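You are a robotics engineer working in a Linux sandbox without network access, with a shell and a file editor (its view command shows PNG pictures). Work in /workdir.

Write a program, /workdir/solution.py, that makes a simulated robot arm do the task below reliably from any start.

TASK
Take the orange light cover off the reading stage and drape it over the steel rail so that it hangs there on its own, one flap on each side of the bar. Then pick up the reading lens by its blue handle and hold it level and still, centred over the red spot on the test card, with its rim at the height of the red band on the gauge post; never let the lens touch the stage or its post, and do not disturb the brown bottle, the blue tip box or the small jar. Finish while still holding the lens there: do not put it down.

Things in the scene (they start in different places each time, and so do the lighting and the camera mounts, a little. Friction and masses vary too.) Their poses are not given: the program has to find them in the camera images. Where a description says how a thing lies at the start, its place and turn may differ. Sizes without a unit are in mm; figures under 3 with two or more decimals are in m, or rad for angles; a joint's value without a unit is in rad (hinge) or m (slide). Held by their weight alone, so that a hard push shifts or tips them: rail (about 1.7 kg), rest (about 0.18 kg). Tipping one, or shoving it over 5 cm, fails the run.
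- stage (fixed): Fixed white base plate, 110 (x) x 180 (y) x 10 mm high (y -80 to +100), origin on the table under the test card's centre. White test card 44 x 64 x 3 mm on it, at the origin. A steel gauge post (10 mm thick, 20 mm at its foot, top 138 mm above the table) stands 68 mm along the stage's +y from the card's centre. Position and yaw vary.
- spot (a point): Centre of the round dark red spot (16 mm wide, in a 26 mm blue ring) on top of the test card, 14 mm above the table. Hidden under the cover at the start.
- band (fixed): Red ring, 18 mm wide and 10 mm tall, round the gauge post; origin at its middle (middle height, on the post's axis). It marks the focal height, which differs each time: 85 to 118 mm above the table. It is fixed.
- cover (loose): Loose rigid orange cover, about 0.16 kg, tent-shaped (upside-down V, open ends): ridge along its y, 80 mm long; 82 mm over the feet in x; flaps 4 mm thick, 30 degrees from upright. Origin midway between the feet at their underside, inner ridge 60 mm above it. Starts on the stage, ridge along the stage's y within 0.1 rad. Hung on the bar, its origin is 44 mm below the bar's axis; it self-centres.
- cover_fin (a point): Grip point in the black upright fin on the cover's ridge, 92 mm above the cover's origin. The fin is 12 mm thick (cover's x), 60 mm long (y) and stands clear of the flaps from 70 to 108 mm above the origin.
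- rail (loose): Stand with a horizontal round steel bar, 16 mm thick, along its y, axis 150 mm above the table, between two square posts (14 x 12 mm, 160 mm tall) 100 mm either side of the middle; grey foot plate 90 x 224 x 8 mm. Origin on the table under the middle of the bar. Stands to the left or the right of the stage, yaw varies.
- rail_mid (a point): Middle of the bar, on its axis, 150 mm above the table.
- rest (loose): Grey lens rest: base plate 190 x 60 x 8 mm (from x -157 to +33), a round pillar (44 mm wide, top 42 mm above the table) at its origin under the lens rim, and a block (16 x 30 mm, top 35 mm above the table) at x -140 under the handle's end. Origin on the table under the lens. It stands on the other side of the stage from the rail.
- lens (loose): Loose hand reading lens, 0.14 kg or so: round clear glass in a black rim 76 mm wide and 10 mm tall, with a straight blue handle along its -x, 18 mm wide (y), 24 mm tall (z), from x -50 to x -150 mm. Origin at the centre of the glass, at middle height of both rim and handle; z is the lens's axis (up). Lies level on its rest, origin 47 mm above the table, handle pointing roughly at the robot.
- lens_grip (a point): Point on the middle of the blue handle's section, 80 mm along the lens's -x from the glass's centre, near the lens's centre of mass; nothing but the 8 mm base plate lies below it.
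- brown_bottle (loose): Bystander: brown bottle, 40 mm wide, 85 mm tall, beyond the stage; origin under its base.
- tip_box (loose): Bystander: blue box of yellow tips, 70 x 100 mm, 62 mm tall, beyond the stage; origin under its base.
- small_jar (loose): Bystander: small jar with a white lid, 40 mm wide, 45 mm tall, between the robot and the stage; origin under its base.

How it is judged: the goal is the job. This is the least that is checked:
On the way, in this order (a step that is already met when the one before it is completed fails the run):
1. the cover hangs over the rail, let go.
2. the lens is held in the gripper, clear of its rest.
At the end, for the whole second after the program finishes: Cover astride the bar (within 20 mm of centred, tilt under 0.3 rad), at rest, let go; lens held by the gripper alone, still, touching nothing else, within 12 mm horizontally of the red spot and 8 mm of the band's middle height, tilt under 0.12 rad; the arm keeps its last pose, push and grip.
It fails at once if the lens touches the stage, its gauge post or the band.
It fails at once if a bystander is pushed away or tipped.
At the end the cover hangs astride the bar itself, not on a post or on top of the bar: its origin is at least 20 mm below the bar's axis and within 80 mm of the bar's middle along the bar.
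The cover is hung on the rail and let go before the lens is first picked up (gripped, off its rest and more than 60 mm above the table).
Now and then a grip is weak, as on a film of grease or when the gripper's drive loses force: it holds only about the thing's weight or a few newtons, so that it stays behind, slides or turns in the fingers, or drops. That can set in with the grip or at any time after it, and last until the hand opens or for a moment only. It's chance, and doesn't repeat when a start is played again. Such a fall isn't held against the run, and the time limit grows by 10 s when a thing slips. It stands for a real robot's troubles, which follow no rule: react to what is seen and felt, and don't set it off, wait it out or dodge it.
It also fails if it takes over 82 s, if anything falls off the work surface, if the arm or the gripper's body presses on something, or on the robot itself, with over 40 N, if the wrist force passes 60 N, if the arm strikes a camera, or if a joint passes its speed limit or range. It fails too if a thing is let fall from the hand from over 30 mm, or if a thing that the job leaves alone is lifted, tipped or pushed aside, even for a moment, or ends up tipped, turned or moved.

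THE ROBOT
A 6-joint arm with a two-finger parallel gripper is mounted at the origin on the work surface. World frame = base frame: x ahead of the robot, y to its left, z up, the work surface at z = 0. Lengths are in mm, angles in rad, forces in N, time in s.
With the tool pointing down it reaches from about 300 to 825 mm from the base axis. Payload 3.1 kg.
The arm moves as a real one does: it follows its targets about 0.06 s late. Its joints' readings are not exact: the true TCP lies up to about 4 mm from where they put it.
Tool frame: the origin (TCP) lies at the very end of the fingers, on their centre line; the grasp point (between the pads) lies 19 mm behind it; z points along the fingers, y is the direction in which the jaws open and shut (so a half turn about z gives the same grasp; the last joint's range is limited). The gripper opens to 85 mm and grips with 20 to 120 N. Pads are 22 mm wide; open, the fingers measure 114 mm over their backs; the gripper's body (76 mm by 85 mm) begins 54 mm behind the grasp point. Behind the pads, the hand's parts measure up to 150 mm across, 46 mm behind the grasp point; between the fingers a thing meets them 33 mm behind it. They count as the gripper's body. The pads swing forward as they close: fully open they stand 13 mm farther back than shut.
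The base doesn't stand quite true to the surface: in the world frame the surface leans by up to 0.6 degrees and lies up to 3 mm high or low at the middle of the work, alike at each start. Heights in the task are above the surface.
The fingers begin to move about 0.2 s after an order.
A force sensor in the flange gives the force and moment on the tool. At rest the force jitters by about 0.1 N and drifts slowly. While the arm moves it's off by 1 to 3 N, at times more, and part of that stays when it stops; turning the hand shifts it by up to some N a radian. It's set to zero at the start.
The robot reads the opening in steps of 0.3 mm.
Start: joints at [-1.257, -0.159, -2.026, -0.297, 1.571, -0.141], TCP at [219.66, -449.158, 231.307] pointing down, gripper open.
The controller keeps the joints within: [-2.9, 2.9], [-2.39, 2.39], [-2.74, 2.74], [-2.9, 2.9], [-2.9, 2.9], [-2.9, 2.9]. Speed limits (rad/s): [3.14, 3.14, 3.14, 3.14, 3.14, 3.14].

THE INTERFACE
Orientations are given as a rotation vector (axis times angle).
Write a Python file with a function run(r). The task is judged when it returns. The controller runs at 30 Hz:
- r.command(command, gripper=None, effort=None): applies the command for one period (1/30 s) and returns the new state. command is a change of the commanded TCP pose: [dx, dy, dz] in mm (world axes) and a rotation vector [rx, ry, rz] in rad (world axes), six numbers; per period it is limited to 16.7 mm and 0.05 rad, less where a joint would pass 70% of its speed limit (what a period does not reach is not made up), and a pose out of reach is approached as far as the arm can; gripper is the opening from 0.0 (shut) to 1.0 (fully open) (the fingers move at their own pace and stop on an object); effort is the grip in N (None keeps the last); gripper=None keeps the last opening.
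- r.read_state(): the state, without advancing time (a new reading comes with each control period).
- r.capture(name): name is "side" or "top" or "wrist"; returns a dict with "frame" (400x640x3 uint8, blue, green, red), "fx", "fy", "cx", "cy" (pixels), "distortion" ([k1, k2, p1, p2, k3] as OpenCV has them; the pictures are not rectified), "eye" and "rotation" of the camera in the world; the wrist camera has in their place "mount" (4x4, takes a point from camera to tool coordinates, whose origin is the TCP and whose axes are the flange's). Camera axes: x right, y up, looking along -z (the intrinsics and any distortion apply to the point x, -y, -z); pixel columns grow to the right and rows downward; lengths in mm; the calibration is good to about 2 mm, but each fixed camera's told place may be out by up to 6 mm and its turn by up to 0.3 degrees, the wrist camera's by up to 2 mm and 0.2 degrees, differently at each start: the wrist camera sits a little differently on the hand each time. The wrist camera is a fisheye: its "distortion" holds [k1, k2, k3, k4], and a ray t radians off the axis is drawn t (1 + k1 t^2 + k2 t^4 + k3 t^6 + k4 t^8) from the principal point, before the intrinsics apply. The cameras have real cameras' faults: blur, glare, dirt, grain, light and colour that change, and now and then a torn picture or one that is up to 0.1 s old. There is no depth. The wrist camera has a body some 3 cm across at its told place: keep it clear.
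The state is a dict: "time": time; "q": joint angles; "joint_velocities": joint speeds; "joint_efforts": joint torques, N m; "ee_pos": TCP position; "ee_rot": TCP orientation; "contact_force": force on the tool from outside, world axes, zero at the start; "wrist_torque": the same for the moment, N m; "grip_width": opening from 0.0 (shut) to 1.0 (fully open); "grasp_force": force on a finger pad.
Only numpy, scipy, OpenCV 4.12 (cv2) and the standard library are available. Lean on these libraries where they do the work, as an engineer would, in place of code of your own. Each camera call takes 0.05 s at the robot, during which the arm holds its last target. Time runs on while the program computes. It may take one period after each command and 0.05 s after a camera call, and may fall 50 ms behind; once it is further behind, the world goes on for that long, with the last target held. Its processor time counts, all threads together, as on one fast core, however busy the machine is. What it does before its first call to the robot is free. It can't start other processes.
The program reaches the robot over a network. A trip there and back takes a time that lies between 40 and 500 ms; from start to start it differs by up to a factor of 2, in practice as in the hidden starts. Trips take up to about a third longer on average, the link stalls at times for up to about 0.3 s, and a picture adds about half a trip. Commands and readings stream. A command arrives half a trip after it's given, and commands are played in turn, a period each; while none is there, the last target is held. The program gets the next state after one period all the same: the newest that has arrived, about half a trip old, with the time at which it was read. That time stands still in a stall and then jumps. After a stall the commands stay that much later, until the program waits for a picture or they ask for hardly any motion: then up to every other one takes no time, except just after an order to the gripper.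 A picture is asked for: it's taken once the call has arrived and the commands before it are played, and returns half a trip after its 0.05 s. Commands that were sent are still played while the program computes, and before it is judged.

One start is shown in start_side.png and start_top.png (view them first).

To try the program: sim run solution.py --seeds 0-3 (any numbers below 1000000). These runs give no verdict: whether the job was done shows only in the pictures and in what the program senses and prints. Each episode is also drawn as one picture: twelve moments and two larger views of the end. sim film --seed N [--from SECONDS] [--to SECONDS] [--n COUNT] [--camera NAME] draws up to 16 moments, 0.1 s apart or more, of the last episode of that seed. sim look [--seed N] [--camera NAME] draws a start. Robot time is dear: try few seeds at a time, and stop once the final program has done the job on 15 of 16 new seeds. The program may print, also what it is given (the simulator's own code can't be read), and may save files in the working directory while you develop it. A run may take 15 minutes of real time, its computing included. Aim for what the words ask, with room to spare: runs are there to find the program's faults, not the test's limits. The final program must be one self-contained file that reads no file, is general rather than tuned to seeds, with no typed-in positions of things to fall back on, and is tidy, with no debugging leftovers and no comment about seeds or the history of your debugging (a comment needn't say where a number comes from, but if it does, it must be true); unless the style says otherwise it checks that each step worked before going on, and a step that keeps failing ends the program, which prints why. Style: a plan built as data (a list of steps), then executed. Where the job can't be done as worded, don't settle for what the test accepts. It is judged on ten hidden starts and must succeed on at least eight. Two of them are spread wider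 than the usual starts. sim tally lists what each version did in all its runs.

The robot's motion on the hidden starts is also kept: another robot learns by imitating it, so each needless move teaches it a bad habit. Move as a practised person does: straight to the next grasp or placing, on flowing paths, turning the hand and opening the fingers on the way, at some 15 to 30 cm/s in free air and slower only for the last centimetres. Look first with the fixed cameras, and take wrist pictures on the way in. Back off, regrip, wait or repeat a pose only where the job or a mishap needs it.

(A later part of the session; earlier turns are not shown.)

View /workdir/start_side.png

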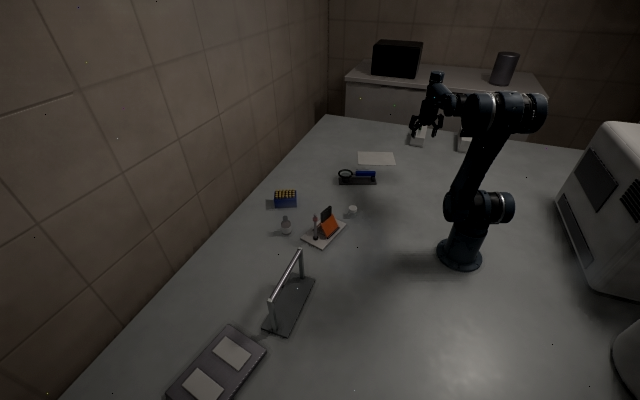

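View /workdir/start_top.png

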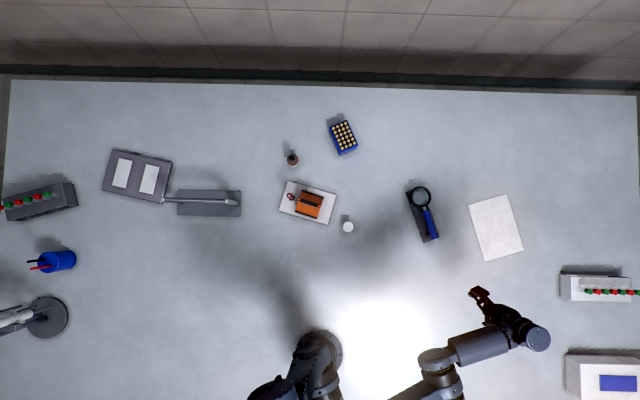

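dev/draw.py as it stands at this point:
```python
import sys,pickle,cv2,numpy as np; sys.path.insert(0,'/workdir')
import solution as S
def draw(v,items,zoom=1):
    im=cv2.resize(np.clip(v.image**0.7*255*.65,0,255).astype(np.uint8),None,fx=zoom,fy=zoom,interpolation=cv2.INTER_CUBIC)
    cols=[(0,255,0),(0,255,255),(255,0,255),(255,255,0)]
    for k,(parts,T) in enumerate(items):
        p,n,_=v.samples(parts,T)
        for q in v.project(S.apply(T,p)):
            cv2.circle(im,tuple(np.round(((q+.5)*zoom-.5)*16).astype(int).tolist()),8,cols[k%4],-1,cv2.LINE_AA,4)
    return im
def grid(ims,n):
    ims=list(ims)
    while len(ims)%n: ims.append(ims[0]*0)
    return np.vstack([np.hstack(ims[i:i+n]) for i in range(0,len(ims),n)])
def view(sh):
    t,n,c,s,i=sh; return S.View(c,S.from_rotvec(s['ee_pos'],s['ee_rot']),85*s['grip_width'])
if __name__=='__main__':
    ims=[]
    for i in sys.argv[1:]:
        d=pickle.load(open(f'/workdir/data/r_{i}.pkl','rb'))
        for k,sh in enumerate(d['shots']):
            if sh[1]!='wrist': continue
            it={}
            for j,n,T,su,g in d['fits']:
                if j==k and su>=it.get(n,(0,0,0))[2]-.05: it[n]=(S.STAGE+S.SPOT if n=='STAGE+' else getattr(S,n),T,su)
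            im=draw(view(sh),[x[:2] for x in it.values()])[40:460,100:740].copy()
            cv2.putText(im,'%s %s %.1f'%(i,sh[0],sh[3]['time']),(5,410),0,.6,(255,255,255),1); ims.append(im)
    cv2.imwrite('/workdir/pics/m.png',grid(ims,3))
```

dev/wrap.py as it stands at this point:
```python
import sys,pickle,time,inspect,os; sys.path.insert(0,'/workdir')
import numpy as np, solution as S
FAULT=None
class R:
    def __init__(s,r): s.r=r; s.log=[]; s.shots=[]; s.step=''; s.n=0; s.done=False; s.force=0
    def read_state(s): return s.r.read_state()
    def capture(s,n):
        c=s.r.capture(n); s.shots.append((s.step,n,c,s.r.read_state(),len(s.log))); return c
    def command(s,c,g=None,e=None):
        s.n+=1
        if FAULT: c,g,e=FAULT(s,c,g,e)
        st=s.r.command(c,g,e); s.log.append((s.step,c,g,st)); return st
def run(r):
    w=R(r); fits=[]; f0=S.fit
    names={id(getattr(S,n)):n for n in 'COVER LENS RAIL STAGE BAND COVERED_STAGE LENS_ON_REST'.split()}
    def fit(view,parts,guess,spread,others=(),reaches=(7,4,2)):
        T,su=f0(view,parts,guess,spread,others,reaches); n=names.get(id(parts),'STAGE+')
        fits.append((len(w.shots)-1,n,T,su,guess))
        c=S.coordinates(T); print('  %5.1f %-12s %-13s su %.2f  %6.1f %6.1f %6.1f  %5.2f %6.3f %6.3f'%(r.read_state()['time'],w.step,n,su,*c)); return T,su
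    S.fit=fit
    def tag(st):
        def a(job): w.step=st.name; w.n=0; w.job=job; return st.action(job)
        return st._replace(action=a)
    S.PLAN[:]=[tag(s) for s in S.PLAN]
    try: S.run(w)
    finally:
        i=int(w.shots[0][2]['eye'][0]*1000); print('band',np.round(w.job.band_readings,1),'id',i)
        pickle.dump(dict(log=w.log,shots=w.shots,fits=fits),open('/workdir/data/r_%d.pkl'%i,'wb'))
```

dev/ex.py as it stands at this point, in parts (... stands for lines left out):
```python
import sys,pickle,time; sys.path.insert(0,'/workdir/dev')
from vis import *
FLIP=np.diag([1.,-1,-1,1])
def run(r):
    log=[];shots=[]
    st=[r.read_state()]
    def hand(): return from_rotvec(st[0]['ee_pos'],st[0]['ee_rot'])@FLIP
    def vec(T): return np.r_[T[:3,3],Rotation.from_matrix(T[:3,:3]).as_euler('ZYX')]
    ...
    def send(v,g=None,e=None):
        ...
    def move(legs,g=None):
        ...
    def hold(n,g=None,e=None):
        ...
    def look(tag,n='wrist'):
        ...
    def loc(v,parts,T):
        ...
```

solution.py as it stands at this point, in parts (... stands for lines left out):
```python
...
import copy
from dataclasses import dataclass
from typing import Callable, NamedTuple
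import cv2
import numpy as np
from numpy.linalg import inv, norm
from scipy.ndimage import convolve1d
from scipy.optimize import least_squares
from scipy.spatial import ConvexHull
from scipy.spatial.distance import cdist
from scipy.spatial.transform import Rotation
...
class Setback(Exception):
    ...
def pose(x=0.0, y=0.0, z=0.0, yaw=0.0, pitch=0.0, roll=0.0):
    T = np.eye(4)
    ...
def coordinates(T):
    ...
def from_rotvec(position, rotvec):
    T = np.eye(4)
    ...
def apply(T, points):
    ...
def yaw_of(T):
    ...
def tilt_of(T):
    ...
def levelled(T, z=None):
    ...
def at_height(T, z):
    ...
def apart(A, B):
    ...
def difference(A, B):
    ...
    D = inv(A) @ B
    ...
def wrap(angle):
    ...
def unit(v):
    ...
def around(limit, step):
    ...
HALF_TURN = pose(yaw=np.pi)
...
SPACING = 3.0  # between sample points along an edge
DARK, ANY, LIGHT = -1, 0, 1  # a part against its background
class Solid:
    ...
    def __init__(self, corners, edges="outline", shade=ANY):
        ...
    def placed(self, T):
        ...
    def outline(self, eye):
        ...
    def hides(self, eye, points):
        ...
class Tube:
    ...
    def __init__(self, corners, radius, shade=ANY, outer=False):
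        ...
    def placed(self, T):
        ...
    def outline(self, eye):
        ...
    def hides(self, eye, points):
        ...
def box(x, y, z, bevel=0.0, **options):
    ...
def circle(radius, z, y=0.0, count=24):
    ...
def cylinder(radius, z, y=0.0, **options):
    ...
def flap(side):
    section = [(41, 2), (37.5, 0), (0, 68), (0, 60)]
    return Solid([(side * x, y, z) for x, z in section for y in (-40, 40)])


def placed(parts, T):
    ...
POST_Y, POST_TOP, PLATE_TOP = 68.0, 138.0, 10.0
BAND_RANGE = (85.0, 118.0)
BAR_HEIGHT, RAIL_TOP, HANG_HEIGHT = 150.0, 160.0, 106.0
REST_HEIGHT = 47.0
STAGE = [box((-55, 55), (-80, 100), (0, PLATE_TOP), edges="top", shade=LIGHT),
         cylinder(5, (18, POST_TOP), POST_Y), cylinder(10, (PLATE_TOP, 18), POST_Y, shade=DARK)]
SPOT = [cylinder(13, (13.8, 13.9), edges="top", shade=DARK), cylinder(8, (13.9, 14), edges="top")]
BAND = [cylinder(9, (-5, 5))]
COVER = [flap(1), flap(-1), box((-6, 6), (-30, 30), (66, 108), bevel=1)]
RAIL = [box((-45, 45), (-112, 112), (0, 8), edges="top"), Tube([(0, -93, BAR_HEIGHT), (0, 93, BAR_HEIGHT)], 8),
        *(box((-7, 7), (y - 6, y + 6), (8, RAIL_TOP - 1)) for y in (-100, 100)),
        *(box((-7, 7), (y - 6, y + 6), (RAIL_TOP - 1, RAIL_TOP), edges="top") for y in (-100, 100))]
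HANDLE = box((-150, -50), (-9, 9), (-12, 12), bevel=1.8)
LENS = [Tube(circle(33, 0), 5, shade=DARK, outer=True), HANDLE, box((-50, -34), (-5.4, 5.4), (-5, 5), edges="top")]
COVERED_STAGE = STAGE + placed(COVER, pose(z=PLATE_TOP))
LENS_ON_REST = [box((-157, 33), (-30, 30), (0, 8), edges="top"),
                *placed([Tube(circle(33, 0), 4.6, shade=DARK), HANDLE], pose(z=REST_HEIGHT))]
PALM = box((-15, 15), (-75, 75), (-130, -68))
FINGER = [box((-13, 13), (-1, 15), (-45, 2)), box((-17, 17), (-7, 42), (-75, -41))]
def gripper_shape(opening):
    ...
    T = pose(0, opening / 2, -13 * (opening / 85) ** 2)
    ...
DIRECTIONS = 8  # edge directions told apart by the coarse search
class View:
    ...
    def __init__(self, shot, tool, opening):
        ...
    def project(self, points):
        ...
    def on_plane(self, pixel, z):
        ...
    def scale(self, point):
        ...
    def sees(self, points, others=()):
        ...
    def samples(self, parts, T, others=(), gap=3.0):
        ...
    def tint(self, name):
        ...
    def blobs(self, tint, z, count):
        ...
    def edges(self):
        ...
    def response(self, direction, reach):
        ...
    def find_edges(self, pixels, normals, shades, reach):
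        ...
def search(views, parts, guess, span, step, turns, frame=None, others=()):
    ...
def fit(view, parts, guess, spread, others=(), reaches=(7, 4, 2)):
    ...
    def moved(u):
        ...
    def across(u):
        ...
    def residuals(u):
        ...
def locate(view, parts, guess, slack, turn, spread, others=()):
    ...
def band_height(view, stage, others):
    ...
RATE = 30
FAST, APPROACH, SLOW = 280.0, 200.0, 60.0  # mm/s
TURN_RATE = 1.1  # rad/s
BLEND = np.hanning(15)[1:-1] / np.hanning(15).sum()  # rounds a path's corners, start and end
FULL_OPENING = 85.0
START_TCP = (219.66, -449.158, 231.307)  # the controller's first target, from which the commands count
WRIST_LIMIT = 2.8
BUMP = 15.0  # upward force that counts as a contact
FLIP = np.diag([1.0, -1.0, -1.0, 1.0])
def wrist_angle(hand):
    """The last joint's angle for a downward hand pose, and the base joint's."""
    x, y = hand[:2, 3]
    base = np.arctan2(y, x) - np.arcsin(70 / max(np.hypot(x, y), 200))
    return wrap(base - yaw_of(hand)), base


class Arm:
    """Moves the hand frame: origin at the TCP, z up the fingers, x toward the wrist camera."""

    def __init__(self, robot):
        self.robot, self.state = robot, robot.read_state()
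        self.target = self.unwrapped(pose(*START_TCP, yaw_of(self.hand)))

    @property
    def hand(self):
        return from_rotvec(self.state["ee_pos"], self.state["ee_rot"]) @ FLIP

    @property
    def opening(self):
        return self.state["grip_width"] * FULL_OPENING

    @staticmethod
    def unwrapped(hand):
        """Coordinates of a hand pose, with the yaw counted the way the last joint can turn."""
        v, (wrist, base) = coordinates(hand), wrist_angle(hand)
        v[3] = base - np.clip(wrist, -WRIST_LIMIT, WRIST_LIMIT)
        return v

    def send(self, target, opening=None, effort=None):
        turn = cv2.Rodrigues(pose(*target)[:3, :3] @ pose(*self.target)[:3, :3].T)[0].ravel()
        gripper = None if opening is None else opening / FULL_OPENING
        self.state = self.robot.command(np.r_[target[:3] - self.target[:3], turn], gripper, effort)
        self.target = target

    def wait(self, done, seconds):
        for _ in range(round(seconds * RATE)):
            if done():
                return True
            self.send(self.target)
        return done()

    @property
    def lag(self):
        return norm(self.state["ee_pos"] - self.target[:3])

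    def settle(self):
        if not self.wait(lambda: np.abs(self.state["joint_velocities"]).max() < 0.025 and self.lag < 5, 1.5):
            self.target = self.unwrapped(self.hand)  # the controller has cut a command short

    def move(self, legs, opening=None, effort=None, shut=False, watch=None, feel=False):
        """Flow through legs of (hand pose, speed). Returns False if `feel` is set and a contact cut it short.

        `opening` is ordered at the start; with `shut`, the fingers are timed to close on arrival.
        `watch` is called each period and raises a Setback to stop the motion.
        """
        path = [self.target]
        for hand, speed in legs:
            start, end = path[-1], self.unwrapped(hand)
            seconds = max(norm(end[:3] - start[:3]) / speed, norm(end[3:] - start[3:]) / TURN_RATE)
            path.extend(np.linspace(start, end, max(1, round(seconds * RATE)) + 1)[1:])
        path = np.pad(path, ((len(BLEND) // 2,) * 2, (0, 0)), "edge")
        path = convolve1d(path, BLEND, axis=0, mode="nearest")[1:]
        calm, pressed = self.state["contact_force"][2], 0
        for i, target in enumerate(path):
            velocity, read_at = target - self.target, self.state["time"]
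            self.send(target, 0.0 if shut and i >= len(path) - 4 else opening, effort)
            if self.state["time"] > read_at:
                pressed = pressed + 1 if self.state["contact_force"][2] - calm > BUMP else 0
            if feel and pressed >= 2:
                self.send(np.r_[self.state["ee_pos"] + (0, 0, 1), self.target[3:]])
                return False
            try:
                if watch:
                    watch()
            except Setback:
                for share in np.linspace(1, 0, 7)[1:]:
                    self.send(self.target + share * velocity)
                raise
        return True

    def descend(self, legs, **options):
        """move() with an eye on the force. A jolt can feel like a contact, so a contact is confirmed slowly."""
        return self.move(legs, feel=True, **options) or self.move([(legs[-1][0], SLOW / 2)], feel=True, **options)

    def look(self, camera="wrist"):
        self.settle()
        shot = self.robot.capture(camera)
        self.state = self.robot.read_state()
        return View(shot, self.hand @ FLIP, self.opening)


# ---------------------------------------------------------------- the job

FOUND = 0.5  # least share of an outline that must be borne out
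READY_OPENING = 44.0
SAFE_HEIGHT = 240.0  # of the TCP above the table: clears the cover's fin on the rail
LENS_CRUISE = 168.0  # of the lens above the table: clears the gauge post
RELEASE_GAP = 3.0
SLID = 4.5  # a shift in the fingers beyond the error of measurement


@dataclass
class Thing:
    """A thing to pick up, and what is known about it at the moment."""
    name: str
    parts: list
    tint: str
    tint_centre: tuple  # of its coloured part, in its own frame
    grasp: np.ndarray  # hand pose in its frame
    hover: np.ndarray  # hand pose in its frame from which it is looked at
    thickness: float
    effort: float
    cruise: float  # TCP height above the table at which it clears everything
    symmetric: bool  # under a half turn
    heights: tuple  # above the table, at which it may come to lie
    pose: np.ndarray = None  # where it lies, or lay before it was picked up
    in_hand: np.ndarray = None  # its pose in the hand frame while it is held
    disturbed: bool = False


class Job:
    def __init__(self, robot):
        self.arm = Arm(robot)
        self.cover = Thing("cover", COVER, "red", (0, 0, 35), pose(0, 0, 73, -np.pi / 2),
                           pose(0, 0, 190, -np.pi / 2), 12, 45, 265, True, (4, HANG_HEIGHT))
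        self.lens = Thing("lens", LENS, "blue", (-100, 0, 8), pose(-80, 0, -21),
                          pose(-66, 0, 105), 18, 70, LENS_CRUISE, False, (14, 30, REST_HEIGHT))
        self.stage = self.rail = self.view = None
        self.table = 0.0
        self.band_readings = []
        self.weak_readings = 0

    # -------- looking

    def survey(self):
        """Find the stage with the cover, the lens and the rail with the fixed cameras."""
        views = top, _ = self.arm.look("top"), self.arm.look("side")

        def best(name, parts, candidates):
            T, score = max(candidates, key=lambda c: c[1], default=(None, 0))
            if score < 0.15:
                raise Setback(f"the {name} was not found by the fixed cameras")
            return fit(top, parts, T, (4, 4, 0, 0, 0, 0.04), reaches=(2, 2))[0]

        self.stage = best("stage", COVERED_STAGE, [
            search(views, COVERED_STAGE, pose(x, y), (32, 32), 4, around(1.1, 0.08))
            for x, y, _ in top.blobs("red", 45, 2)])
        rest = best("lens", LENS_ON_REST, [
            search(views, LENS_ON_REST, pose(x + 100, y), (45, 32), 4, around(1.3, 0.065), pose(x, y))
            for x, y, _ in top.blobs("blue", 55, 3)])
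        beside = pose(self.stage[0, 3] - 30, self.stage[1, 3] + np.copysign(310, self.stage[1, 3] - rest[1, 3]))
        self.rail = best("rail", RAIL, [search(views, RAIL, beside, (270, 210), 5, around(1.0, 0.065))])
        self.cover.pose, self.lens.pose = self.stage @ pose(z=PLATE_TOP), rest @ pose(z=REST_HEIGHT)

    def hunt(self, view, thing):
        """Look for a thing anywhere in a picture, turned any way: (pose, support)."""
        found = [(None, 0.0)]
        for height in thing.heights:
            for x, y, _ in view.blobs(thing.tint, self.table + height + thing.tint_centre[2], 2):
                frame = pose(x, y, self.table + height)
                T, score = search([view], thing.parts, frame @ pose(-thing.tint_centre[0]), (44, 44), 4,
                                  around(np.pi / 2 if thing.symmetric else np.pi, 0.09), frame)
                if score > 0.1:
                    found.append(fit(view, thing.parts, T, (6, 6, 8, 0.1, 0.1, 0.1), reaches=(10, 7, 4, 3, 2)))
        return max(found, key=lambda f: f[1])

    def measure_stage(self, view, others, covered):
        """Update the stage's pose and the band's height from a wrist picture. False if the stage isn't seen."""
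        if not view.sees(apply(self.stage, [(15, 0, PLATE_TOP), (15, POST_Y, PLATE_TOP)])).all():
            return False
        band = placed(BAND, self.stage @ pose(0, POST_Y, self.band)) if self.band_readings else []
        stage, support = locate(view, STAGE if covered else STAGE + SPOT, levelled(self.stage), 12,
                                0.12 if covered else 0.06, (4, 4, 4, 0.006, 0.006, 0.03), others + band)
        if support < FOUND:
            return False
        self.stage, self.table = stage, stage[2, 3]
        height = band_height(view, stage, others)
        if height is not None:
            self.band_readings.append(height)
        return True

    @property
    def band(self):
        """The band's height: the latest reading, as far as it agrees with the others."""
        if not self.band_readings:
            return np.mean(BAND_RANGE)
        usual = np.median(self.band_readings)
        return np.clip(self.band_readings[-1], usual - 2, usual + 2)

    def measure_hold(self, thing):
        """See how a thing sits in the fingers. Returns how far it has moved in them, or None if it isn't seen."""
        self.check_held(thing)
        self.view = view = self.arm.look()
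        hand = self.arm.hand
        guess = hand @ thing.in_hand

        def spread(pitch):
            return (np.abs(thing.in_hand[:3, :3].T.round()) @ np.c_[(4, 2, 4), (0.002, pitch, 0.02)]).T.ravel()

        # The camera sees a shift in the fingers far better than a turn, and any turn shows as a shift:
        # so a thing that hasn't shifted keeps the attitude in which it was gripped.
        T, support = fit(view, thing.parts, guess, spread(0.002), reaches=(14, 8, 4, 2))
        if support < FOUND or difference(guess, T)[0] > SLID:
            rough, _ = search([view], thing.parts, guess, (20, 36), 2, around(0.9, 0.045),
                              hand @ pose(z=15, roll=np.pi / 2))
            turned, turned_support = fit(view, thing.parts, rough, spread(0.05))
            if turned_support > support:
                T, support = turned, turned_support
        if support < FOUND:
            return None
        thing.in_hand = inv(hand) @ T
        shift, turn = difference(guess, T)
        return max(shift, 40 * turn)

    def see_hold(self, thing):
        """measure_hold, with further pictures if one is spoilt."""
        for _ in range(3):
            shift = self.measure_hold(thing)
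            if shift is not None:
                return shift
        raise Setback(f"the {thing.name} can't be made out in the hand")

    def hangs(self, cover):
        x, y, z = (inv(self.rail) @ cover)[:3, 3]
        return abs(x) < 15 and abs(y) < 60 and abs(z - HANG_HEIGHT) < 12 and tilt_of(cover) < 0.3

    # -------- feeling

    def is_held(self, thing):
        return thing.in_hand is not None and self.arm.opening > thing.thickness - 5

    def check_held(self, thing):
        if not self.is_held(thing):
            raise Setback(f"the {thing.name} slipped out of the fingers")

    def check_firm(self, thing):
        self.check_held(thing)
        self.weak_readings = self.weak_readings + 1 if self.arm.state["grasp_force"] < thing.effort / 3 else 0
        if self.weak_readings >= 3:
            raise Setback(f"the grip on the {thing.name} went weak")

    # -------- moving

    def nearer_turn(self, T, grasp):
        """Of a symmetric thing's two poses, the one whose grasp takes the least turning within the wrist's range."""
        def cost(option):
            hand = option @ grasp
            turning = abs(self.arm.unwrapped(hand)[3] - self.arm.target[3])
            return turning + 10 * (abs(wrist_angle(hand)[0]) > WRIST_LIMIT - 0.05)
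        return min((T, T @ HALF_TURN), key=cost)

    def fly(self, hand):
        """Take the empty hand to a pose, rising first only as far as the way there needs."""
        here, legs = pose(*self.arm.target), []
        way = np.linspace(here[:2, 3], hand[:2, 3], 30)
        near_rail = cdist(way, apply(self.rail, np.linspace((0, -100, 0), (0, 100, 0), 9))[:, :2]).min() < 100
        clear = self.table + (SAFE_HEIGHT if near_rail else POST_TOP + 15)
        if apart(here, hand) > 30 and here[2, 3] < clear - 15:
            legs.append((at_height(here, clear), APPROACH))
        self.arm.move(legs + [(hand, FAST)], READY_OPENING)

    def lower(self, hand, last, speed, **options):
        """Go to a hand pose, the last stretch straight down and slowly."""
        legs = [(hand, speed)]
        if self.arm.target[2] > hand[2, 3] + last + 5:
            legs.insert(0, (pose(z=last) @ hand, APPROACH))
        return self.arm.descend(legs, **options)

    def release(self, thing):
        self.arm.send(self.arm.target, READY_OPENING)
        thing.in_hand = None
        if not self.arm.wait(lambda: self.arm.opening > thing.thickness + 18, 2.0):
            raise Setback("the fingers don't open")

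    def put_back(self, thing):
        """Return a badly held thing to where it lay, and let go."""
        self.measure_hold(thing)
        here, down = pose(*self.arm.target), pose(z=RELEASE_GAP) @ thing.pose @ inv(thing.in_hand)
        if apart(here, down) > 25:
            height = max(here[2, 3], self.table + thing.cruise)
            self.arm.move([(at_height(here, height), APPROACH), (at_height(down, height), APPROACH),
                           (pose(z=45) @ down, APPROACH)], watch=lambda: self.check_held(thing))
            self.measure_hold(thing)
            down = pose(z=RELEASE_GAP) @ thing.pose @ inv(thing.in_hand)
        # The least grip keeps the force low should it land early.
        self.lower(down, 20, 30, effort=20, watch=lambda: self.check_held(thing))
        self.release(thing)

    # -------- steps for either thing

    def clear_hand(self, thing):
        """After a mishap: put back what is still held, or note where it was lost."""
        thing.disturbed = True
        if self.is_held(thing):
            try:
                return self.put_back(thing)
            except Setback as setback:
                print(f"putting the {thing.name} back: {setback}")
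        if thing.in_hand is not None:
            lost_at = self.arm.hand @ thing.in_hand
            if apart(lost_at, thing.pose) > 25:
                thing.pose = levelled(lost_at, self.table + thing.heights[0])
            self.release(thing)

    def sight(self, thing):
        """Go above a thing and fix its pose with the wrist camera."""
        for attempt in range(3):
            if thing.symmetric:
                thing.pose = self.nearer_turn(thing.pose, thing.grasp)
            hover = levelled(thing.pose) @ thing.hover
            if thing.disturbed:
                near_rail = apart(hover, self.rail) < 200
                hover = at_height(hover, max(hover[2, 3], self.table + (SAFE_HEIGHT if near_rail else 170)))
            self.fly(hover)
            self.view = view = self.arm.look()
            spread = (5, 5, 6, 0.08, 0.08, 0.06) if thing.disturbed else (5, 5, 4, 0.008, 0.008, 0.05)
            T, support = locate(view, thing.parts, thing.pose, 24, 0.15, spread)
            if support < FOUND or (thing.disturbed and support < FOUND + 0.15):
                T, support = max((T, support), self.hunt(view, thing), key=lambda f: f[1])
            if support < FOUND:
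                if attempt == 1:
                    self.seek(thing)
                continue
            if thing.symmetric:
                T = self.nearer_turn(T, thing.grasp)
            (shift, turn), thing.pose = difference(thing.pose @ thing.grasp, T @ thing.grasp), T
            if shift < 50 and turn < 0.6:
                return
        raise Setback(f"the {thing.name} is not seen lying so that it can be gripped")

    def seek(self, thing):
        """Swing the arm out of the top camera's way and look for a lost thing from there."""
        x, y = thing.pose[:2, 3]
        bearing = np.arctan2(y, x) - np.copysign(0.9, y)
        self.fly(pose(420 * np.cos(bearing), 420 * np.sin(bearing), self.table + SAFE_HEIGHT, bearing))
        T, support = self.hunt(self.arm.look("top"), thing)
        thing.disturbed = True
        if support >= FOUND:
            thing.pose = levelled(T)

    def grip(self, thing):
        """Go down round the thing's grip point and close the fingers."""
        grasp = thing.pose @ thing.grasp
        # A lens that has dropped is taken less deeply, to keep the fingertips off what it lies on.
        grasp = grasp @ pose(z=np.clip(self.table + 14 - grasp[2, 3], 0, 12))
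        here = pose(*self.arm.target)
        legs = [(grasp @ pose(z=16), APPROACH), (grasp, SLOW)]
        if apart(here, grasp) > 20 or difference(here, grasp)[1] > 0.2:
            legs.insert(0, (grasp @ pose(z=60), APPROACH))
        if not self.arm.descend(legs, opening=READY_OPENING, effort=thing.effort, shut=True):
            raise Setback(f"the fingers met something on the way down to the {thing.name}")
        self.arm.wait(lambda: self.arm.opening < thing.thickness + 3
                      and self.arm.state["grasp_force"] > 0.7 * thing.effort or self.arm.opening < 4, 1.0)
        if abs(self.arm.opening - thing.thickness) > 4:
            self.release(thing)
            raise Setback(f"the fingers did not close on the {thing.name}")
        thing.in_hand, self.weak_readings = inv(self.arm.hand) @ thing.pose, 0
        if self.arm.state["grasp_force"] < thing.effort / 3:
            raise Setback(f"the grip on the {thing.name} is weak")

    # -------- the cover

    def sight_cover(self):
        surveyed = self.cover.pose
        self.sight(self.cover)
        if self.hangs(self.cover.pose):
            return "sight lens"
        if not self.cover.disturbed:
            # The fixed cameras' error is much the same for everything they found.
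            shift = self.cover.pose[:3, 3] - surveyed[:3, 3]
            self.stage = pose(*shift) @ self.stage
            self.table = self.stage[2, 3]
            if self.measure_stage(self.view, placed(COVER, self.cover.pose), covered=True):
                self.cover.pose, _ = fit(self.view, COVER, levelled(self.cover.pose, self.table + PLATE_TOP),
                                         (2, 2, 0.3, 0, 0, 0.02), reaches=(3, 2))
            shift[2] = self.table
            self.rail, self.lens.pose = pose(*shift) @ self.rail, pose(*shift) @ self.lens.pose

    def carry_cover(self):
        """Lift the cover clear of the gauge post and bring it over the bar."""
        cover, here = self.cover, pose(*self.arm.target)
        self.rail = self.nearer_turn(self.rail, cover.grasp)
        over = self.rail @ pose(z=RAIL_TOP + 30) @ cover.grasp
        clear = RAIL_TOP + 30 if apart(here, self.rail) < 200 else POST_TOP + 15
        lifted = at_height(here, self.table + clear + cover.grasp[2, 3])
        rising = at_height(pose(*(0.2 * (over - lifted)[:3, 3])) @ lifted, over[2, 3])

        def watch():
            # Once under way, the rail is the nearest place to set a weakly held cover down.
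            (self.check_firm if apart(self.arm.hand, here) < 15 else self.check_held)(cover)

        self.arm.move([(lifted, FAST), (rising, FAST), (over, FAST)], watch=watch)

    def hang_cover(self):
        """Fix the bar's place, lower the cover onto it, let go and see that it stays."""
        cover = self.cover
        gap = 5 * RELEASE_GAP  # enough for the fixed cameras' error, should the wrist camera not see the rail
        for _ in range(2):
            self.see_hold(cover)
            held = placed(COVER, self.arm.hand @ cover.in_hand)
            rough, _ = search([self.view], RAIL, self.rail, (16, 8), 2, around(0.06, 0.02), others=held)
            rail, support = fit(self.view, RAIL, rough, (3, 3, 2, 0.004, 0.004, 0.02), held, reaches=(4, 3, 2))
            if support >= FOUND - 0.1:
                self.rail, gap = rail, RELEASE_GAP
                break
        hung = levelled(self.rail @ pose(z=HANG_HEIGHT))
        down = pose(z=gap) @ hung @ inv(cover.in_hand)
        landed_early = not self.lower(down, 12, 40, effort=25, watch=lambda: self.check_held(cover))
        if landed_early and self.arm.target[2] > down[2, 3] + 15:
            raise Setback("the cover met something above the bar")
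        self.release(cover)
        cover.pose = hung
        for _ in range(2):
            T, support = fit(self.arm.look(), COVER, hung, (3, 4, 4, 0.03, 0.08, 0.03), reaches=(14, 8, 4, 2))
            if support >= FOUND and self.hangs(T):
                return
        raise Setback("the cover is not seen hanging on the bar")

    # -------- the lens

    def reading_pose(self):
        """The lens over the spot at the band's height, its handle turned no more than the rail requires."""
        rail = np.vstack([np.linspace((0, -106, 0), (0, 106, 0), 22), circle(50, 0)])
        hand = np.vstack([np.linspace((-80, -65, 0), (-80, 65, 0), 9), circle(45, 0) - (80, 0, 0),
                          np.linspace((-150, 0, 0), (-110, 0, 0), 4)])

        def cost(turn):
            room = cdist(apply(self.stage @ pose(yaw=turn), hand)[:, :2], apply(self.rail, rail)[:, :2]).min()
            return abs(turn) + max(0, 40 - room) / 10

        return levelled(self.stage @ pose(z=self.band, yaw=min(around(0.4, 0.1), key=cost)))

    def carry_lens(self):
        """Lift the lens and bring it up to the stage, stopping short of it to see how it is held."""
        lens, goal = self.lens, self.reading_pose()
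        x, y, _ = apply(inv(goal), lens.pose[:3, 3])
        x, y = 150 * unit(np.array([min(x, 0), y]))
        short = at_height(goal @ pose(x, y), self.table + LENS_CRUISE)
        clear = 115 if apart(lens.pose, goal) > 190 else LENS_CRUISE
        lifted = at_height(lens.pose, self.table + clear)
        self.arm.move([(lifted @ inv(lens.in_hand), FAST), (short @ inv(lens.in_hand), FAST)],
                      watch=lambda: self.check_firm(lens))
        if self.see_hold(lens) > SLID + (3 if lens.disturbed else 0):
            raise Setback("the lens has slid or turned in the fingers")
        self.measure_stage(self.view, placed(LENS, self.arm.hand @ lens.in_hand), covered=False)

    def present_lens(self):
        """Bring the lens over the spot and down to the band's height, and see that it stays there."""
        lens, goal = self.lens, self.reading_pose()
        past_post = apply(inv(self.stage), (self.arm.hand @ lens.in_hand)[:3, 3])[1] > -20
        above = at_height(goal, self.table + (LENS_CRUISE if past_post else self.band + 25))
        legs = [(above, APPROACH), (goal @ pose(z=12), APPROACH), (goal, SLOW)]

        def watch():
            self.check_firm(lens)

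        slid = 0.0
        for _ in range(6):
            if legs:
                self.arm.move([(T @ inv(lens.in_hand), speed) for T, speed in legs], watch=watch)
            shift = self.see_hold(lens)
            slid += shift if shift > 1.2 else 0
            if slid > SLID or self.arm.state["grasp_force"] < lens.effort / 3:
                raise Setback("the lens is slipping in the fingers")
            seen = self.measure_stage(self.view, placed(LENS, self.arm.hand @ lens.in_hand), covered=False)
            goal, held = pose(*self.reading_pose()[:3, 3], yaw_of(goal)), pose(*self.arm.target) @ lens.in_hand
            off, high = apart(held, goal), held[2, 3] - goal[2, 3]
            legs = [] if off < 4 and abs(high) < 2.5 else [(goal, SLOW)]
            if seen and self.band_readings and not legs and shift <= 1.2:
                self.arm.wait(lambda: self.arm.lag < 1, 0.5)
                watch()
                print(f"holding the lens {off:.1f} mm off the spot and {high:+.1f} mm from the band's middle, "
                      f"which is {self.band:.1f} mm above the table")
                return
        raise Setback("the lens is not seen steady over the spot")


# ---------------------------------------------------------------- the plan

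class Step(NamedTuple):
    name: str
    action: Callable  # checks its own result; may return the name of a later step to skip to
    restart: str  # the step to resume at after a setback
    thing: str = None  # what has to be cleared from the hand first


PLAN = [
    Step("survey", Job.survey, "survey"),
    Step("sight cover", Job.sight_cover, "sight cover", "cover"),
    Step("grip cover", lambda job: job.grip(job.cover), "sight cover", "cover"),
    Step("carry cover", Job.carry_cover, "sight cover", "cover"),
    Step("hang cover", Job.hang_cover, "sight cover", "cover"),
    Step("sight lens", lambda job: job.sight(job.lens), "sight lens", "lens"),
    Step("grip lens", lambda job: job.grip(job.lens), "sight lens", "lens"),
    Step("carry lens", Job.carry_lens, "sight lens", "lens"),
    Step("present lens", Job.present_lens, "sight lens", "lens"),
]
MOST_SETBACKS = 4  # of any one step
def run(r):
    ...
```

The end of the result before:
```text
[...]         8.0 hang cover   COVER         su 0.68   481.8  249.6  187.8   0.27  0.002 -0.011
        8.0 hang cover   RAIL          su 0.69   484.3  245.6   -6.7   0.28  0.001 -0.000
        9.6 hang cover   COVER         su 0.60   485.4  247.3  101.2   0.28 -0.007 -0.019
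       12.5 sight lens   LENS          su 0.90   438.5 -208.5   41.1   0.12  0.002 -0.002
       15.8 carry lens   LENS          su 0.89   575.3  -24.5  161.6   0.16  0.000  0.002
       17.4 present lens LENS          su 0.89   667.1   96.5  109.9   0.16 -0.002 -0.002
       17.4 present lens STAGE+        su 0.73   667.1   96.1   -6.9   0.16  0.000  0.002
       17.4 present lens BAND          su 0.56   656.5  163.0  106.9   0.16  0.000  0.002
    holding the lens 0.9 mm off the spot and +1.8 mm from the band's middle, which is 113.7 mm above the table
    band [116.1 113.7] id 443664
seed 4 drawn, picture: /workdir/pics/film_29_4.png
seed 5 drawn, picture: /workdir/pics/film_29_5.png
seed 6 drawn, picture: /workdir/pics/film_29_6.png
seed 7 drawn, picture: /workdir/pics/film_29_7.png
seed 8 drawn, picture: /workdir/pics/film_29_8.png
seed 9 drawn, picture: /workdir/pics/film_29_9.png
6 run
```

```bash
cd /workdir; cat > dev/t6.py <<'E'
from draw import *
import glob
np.set_printoptions(suppress=True,linewidth=200,precision=1)
data=[];out=[]
for i in (428911,426731,455664,432778,424560,413781,428912,443664):
    d=pickle.load(open(f'data/r_{i}.pkl','rb'))
    F=lambda k,n:[x[2] for x in d['fits'] if x[1]==n and x[0]==k]
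    st=F(2,'STAGE')[0]; c0=F(2,'COVER')[-1]
    # hand pose while closing
    g=[l[3] for l in d['log'] if l[0]=='grip cover'][-1]
    H0=S.from_rotvec(g['ee_pos'],g['ee_rot'])@S.FLIP
    sh=d['shots'][3]; H=S.from_rotvec(sh[3]['ee_pos'],sh[3]['ee_rot'])@S.FLIP
    data.append((view(d['shots'][2]),c0,view(sh),H@S.inv(H0)@c0))
def model(fx,fz,rz,L,fin=66):
    def flap(s): return S.Solid([(s*x,y,z) for x,z in [(fx,fz),(fx-3.5,0),(0,rz),(0,60)] for y in (-L,L)])
    return [flap(1),flap(-1),S.box((-6,6),(-30,30),(fin,108),bevel=1)]
for p in [(41,2,68,40),(41.5,2,68,40),(42,2,68,40),(42.5,2,68,40),(41,5,68,40),(41,7,68,40),(41,7,66,40),(41,7,70,40),(42,7,68,40)]:
    m=model(*p); r=[]
    for v0,c0,v1,c1 in data:
        a,sa=S.fit(v0,m,c0,(4,4,5,.002,.002,.03),reaches=(7,4,2)); b,sb=S.fit(v1,m,c1,(2,4,5,.002,.002,.03),reaches=(14,8,4,2))
        r.append([*(S.inv(c0)@a)[:3,3],sa*100,*(S.inv(c1)@b)[:3,3],sb*100])
    print(p,np.mean(r,0),np.std(r,0))
for v0,c0,v1,c1 in data[2:5]:
    b,_=S.fit(v1,S.COVER,c1,(2,4,0,0,0,.03),reaches=(14,8,4,2)); out.append(draw(v1,[(S.COVER,b)],3)[560:1200,900:1540])
for v0,c0,v1,c1 in data[2:5]: out.append(draw(v0,[(S.COVER,c0)],4)[640:1280,1330:1970])
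cv2.imwrite('pics/m.png',grid(out,3))
E
python3 dev/t6.py
```

View /workdir/pics/m.png

```text
(41, 2, 68, 40) [ 0.   0.1  0.5 79.2  0.5 -0.1  4.8 71.8] [0.3 0.4 1.4 4.9 0.9 0.7 1.7 3.3]
(41.5, 2, 68, 40) [ 0.1  0.5 -1.2 80.2  0.6  0.5  2.3 71.5] [0.2 0.5 1.4 3.6 0.9 0.7 1.7 2.6]
(42, 2, 68, 40) [ 0.4  0.6 -2.2 74.8  0.7  1.  -0.1 71.7] [0.3 0.6 1.4 5.3 0.9 0.7 1.7 2. ]
(42.5, 2, 68, 40) [ 0.5  0.7 -3.2 68.7  0.8  1.5 -2.5 71.9] [0.4 0.6 1.3 5.5 0.9 0.7 1.7 2.5]
(41, 5, 68, 40) [ 0.   0.3 -1.6 78.8  0.5  0.6  2.  74.6] [0.3 0.4 1.3 5.2 0.9 0.7 1.7 3.3]
(41, 7, 68, 40) [ 0.1  0.4 -2.7 78.3  0.5  1.   0.  76.5] [0.3 0.4 1.3 4.9 0.9 0.7 1.7 1.7]
(41, 7, 66, 40) [ 0.1  0.6 -2.1 78.   0.5  1.   0.  76.4] [0.3 0.5 1.2 5.3 0.9 0.7 1.7 1.2]
(41, 7, 70, 40) [ 0.   0.5 -3.5 77.4  0.5  1.   0.  76.2] [0.3 0.4 1.3 5.3 0.9 0.7 1.7 1.3]
(42, 7, 68, 40) [ 0.5  0.8 -4.6 67.9  0.7  2.  -4.9 76.3] [0.4 0.5 1.1 5.4 0.9 0.7 1.6 3.8]
```

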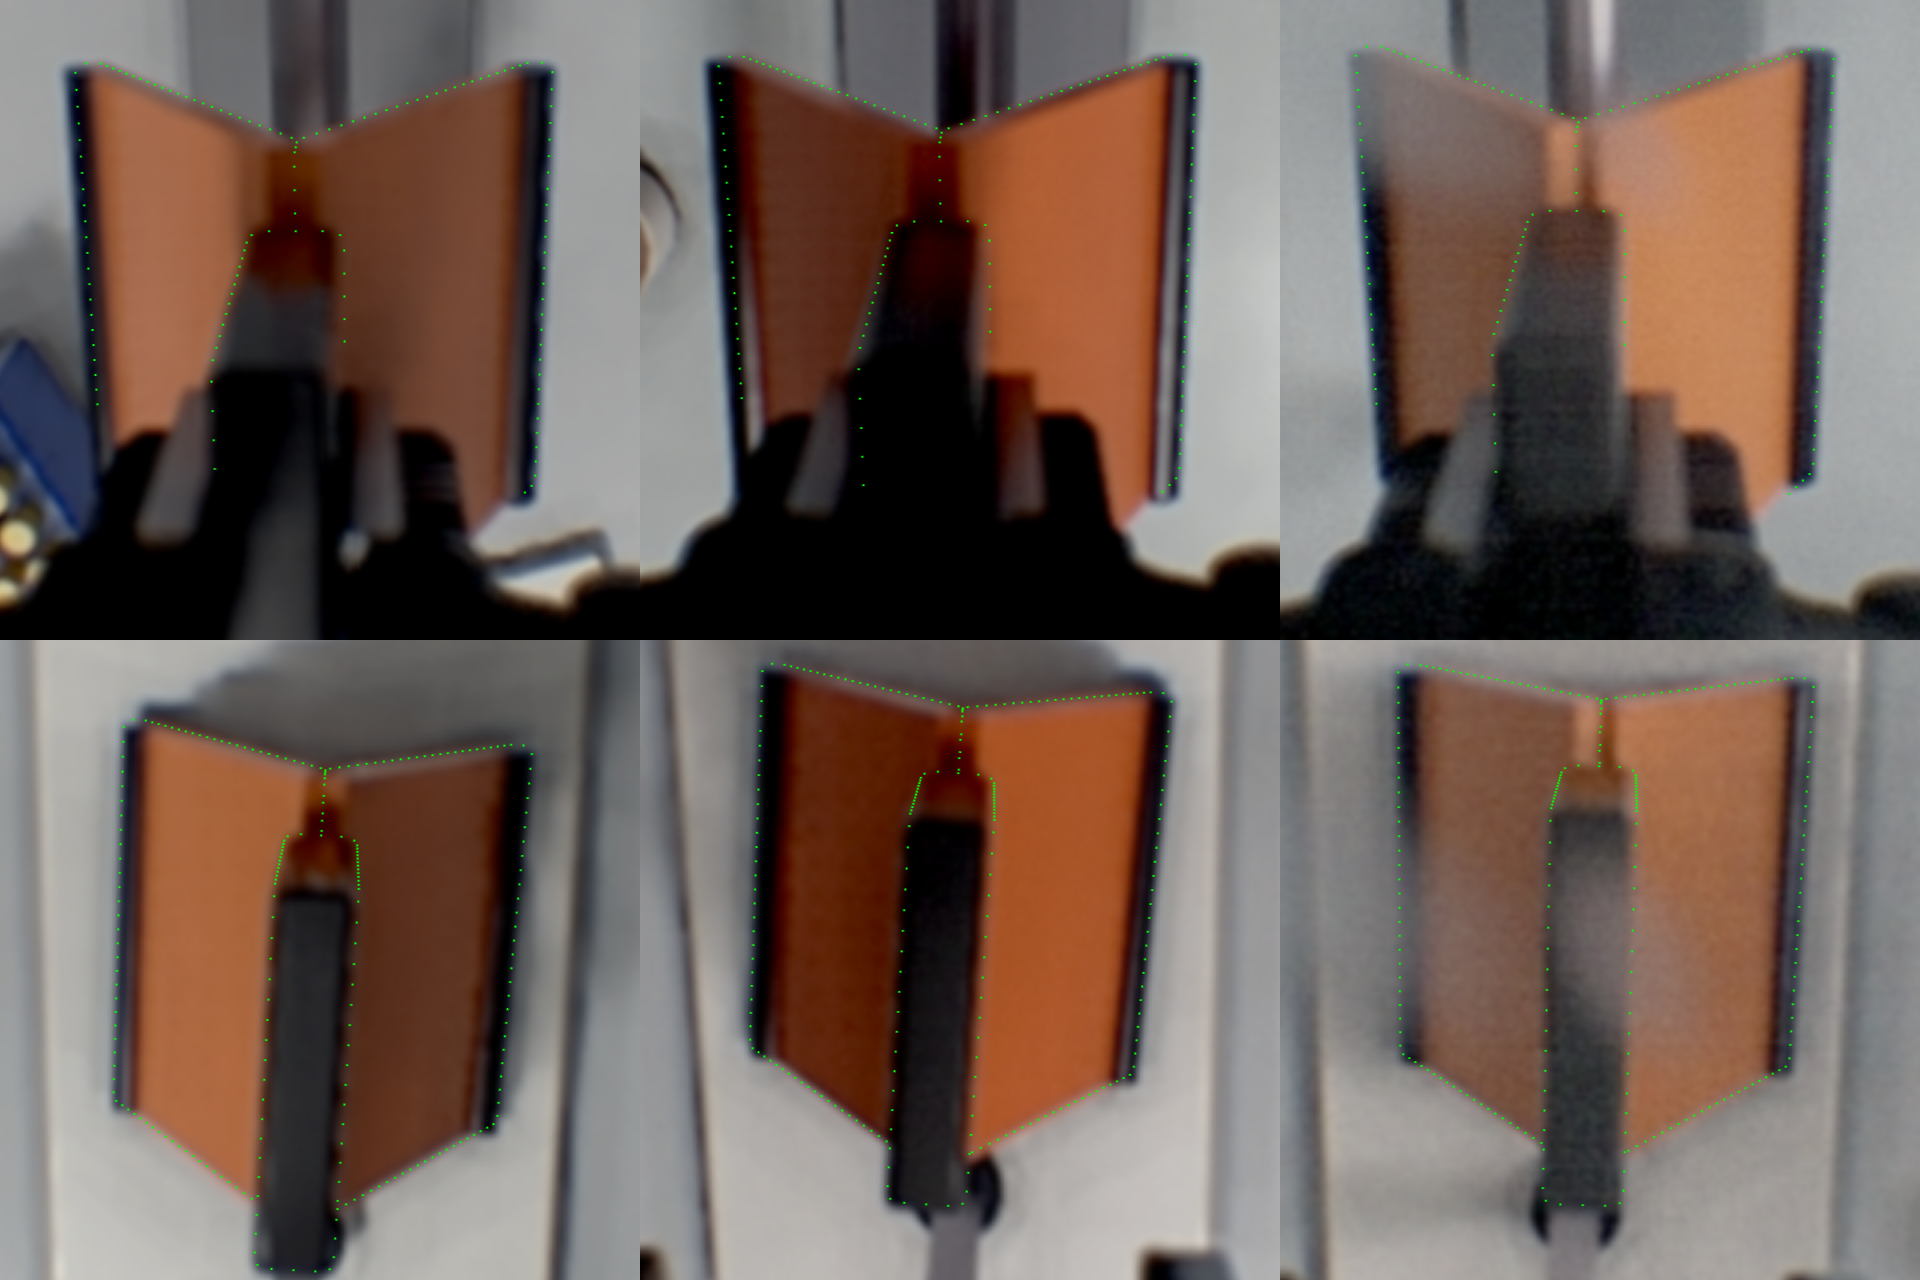

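```bash
cd /workdir; sed -i 's/section = \[(41, 2), (37.5, 0), (0, 68), (0, 60)\]/section = [(41, 6), (41, 0), (36, 0), (0, 60), (0, 67)]/' solution.py
cat > dev/fault.py <<'E'
import sys; sys.path.insert(0,'/workdir/dev')
import wrap
# eye id -> (step, tick, kind)
F={425277:('carry lens',24,'drop'),440292:('carry cover',38,'drop'),437229:('present lens',25,'weak'),453016:('carry lens',8,'drop'),
   458139:('carry cover',28,'drop'),458621:('carry lens',14,'drop'),415801:('carry cover',50,'drop')}
def fault(s,c,g,e):
    step,n,kind=F[int(s.shots[0][2]['eye'][0]*1000)]
    if s.step==step and s.n==n-6*(kind=='drop') and not s.done: s.done=True; s.k=0
    if s.done:
        s.k+=1
        if kind=='drop':
            if s.k<=4: g=((18 if 'lens' in step else 12)+7)/85
            elif s.k==5: g=0.0
        elif s.k==1:
            r0=s.r
            class W:
                on=True
                capture=staticmethod(r0.capture)
                def fix(w,st): return dict(st,grasp_force=4.0) if w.on else st
                def read_state(w): return w.fix(r0.read_state())
                def command(w,c,g,e):
                    if g: w.on=False
                    return w.fix(r0.command(c,g,e))
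            s.r=W()
    return c,g,e
wrap.FAULT=fault
run=wrap.run
E
sim run dev/fault.py --seeds 10-13
```

```text
seed 10: ran (24.56 s, 1.57 s of it while the program computed)
  peaks (forces smoothed over 0.04 s; joint_speed as a share of its limit): {'wrist_N': 4.38, 'joint_speed': 0.3}
  printed:
        0.4 survey       COVERED_STAGE su 0.86   666.8  -51.9    0.0  -0.18  0.000  0.000
        0.6 survey       LENS_ON_REST  su 0.92   541.6  257.3    0.0  -0.06  0.000  0.000
        0.8 survey       RAIL          su 0.82   507.9 -316.2    0.0   0.25  0.000  0.000
        3.8 sight cover  COVER         su 0.69   667.9  -55.1    4.4  -0.15  0.005 -0.002
        3.8 sight cover  STAGE         su 0.85   671.4  -57.8   -8.7  -0.22  0.004  0.001
        3.9 sight cover  BAND          su 0.98   686.8    8.4  110.1  -0.22  0.004  0.001
        3.9 sight cover  COVER         su 0.74   668.3  -54.8    1.3  -0.15  0.000  0.000
        8.2 hang cover   COVER         su 0.75   507.7 -320.5  181.1   0.24  0.004  0.000
        8.3 hang cover   RAIL          su 0.62   511.7 -318.6   -7.8   0.23  0.002  0.000
        9.8 hang cover   COVER         su 0.76   511.2 -318.2   96.4   0.23 -0.004  0.006
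       12.9 sight lens   LENS          su 0.85   543.8  254.5   40.6  -0.04  0.001  0.000
    15.8 s, carry lens: the grip on the lens went weak
       17.6 sight lens   LENS          su 0.44   580.6  130.7    5.8  -0.17 -0.013 -0.009
       17.7 sight lens   LENS          su 0.91   561.4  135.2    4.6  -0.15  0.010 -0.011
       17.8 sight lens   LENS          su 0.21   427.4  111.9    5.3   0.18  0.004  0.007
       17.9 sight lens   LENS          su 0.91   561.5  134.7    7.3  -0.16 -0.009 -0.013
       17.9 sight lens   LENS          su 0.20   445.6  123.4   23.6   0.18  0.007  0.009
       18.1 sight lens   LENS          su 0.61   571.9  130.4   32.7  -0.17 -0.073  0.053
       18.1 sight lens   LENS          su 0.19   439.8  108.0   38.7   0.18 -0.001  0.002
       21.3 carry lens   LENS          su 0.90   597.2   72.9  160.2  -0.22  0.003 -0.001
       23.1 present lens LENS          su 0.90   672.1  -60.0  110.6  -0.23 -0.001 -0.001
       23.1 present lens STAGE+        su 0.75   669.7  -55.8   -7.8  -0.22  0.004  0.003
       23.1 present lens BAND          su 0.77   684.9   10.1  109.5  -0.22  0.004  0.003
    holding the lens 2.5 mm off the spot and +0.6 mm from the band's middle, which is 117.1 mm above the table
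    band [118.7 117.1] id 425277
seed 11: ran (26.27 s, 1.58 s of it while the program computed)
  peaks (forces smoothed over 0.04 s; joint_speed as a share of its limit): {'wrist_N': 6.88, 'joint_speed': 0.4}
  printed:
        0.4 survey       COVERED_STAGE su 0.75   644.6  -83.8    0.0  -0.30  0.000  0.000
        0.6 survey       LENS_ON_REST  su 0.82   564.1 -374.0    0.0   0.13  0.000  0.000
        0.9 survey       RAIL          su 0.70   584.3  350.6    0.0  -0.26  0.000  0.000
        3.6 sight cover  COVER         su 0.57   650.4  -86.6    8.1  -0.29 -0.003 -0.002
        3.6 sight cover  STAGE         su 0.85   647.5  -86.8   -7.4  -0.30  0.006 -0.000
        3.7 sight cover  BAND          su 0.94   668.2  -22.0  106.1  -0.30  0.006 -0.000
        3.7 sight cover  COVER         su 0.74   650.1  -85.8    2.5  -0.28  0.000  0.000
    7.3 s, carry cover: the cover slipped out of the fingers
        9.0 sight cover  COVER         su 0.13   635.6  158.5   -4.1  -0.10  0.006  0.031
        9.1 sight cover  COVER         su 0.75   673.9   60.2   -4.3  -0.48 -0.006 -0.008
        9.2 sight cover  COVER         su 0.74   673.9   60.1   -4.5  -0.48 -0.006 -0.009
        9.3 sight cover  COVER         su 0.36   654.8   78.5   98.3  -0.53 -0.030  0.015
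        9.3 sight cover  COVER         su 0.13   634.3  208.0   98.5   1.45 -0.023  0.028
       10.5 sight cover  COVER         su 0.68   675.7   66.0   -9.4  -0.47  0.009 -0.009
       14.3 hang cover   COVER         su 0.70   588.5  348.1  184.6  -0.25  0.003  0.001
       14.4 hang cover   RAIL          su 0.55   589.7  347.1   -7.2  -0.29  0.002  0.000
       16.0 hang cover   COVER         su 0.67   588.3  344.5   99.2  -0.27 -0.002 -0.014
       19.8 sight lens   LENS          su 0.87   569.4 -380.9   37.7   0.12  0.000 -0.000
       23.1 carry lens   LENS          su 0.87   604.1 -231.7  162.0  -0.30  0.000  0.003
       23.1 carry lens   STAGE+        su 0.76   648.6  -88.6   -8.3  -0.29  0.001 -0.001
       24.7 present lens LENS          su 0.85   649.6  -86.6  106.2  -0.29 -0.001  0.001
       24.8 present lens STAGE+        su 0.63   647.1  -89.1   -7.5  -0.30  0.002 -0.001
       24.8 present lens BAND          su 0.76   667.4  -24.1  105.9  -0.30  0.002 -0.001
    holding the lens 1.5 mm off the spot and -0.6 mm from the band's middle, which is 113.5 mm above the table
    band [113.6 113.5] id 440292
seed 12: ran (33.2 s, 1.43 s of it while the program computed)
  peaks (forces smoothed over 0.04 s; joint_speed as a share of its limit): {'wrist_N': 5.62, 'joint_speed': 0.33}
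  printed:
        0.5 survey       COVERED_STAGE su 0.86   463.5  104.1    0.0  -0.24  0.000  0.000
        0.7 survey       LENS_ON_REST  su 0.88   586.0  375.5    0.0   0.13  0.000  0.000
        0.9 survey       RAIL          su 0.66   526.7 -152.3    0.0  -0.27  0.000  0.000
        3.9 sight cover  COVER         su 0.76   463.2   96.7    4.0  -0.27  0.002 -0.001
        3.9 sight cover  STAGE         su 0.88   462.2   89.7   -4.6  -0.20  0.001  0.001
        4.0 sight cover  BAND          su 0.86   476.1  156.3   98.6  -0.20  0.001  0.001
        4.0 sight cover  COVER         su 0.76   463.4   96.6    5.4  -0.27  0.000  0.000
        7.7 hang cover   COVER         su 0.74   524.3 -163.3  184.5  -0.28  0.003 -0.003
        7.8 hang cover   RAIL          su 0.66   523.6 -161.5   -5.1  -0.26  0.000  0.000
        9.4 hang cover   COVER         su 0.61   523.3 -161.6   99.5  -0.28  0.008 -0.007
       12.3 sight lens   LENS          su 0.91   588.8  367.3   44.6   0.11  0.002  0.001
       15.3 carry lens   LENS          su 0.89   491.3  237.6  163.3  -0.20  0.000 -0.002
       15.4 carry lens   STAGE+        su 0.84   461.8   88.6   -4.7  -0.21  0.002  0.002
       15.4 carry lens   BAND          su 0.96   476.0  155.0   93.5  -0.21  0.002  0.002
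    16.5 s, present lens: the grip on the lens went weak
       16.8 present lens LENS          su 0.84   462.2   88.6  154.6  -0.21  0.000 -0.001
       19.5 present lens LENS          su 0.86   587.7  369.6   93.5   0.12  0.001  0.003
       22.3 sight lens   LENS          su 0.91   589.5  367.4   44.4   0.11  0.007  0.009
    24.4 s, carry lens: the grip on the lens went weak
       25.9 sight lens   LENS          su 0.92   586.4  364.6   43.2   0.11  0.008  0.019
       29.0 carry lens   LENS          su 0.88   493.2  235.0  164.9  -0.21 -0.000 -0.002
       29.1 carry lens   STAGE+        su 0.81   461.2   89.0   -4.6  -0.20  0.004  0.002
       29.1 carry lens   BAND          su 0.96   475.4  155.5   94.0  -0.20  0.004  0.002
       30.9 present lens LENS          su 0.80   461.7   88.7   94.5  -0.21 -0.001  0.000
       31.0 present lens STAGE+        su 0.82   463.2   91.0   -4.1  -0.21 -0.001 -0.001
       31.0 present lens BAND          su 0.83   477.0  157.5   97.4  -0.21 -0.001 -0.001
       31.7 present lens LENS          su 0.85   462.6   90.7   96.3  -0.20  0.002 -0.001
       31.8 present lens STAGE+        su 0.79   463.6   91.3   -3.2  -0.20 -0.001 -0.000
       31.8 present lens BAND          su 0.86   477.4  157.8   98.4  -0.20 -0.001 -0.000
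    holding the lens 0.5 mm off the spot and -1.0 mm from the band's middle, which is 101.5 mm above the table
    band [103.1  98.1  98.5 101.5 101.5] id 437229
seed 13: ran (22.66 s, 1.09 s of it while the program computed)
  peaks (forces smoothed over 0.04 s; joint_speed as a share of its limit): {'wrist_N': 6.8, 'joint_speed': 0.31}
  printed:
        0.5 survey       COVERED_STAGE su 0.79   512.7   46.2    0.0  -0.16  0.000  0.000
        0.6 survey       LENS_ON_REST  su 0.76   520.6  296.5    0.0   0.08  0.000  0.000
        0.8 survey       RAIL          su 0.70   603.9 -154.0    0.0  -0.34  0.000  0.000
        3.6 sight cover  COVER         su 0.72   504.5   37.8    5.3  -0.16  0.002 -0.001
        3.6 sight cover  STAGE         su 0.81   504.6   43.2   -8.3  -0.16  0.005  0.000
        3.7 sight cover  BAND          su 0.97   515.8  110.3   96.1  -0.16  0.005  0.000
        3.7 sight cover  COVER         su 0.70   504.1   38.3    1.7  -0.16  0.000  0.000
        7.7 hang cover   COVER         su 0.74   594.8 -160.7  184.4  -0.34  0.001 -0.002
        7.8 hang cover   RAIL          su 0.61   598.8 -163.0   -8.2  -0.36  0.002 -0.001
        9.3 hang cover   COVER         su 0.73   599.0 -162.8   98.4  -0.36  0.004 -0.001
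       12.2 sight lens   LENS          su 0.79   516.7  288.4   42.5   0.10  0.001 -0.002
    14.5 s, carry lens: the grip on the lens went weak
       16.3 sight lens   LENS          su 0.83   513.7  285.6   42.1   0.11  0.015  0.006
       19.2 carry lens   LENS          su 0.89   509.8  192.3  161.6  -0.15  0.001 -0.003
       19.3 carry lens   STAGE+        su 0.73   505.5   40.5   -3.8  -0.16  0.002  0.000
       19.3 carry lens   BAND          su 0.77   516.3  107.6   93.5  -0.16  0.002  0.000
       21.2 present lens LENS          su 0.86   506.0   38.4   95.6  -0.16 -0.001  0.001
       21.2 present lens STAGE+        su 0.71   506.6   42.8   -5.0  -0.15 -0.001  0.000
       21.2 present lens BAND          su 0.83   516.9  109.9   95.7  -0.15 -0.001  0.000
    holding the lens 2.5 mm off the spot and -0.7 mm from the band's middle, which is 100.7 mm above the table
    band [104.4  97.4 100.7] id 453016
seed 10 drawn, picture: /workdir/pics/film_33_10.png
seed 11 drawn, picture: /workdir/pics/film_33_11.png
seed 12 drawn, picture: /workdir/pics/film_33_12.png
seed 13 drawn, picture: /workdir/pics/film_33_13.png
4 run
```

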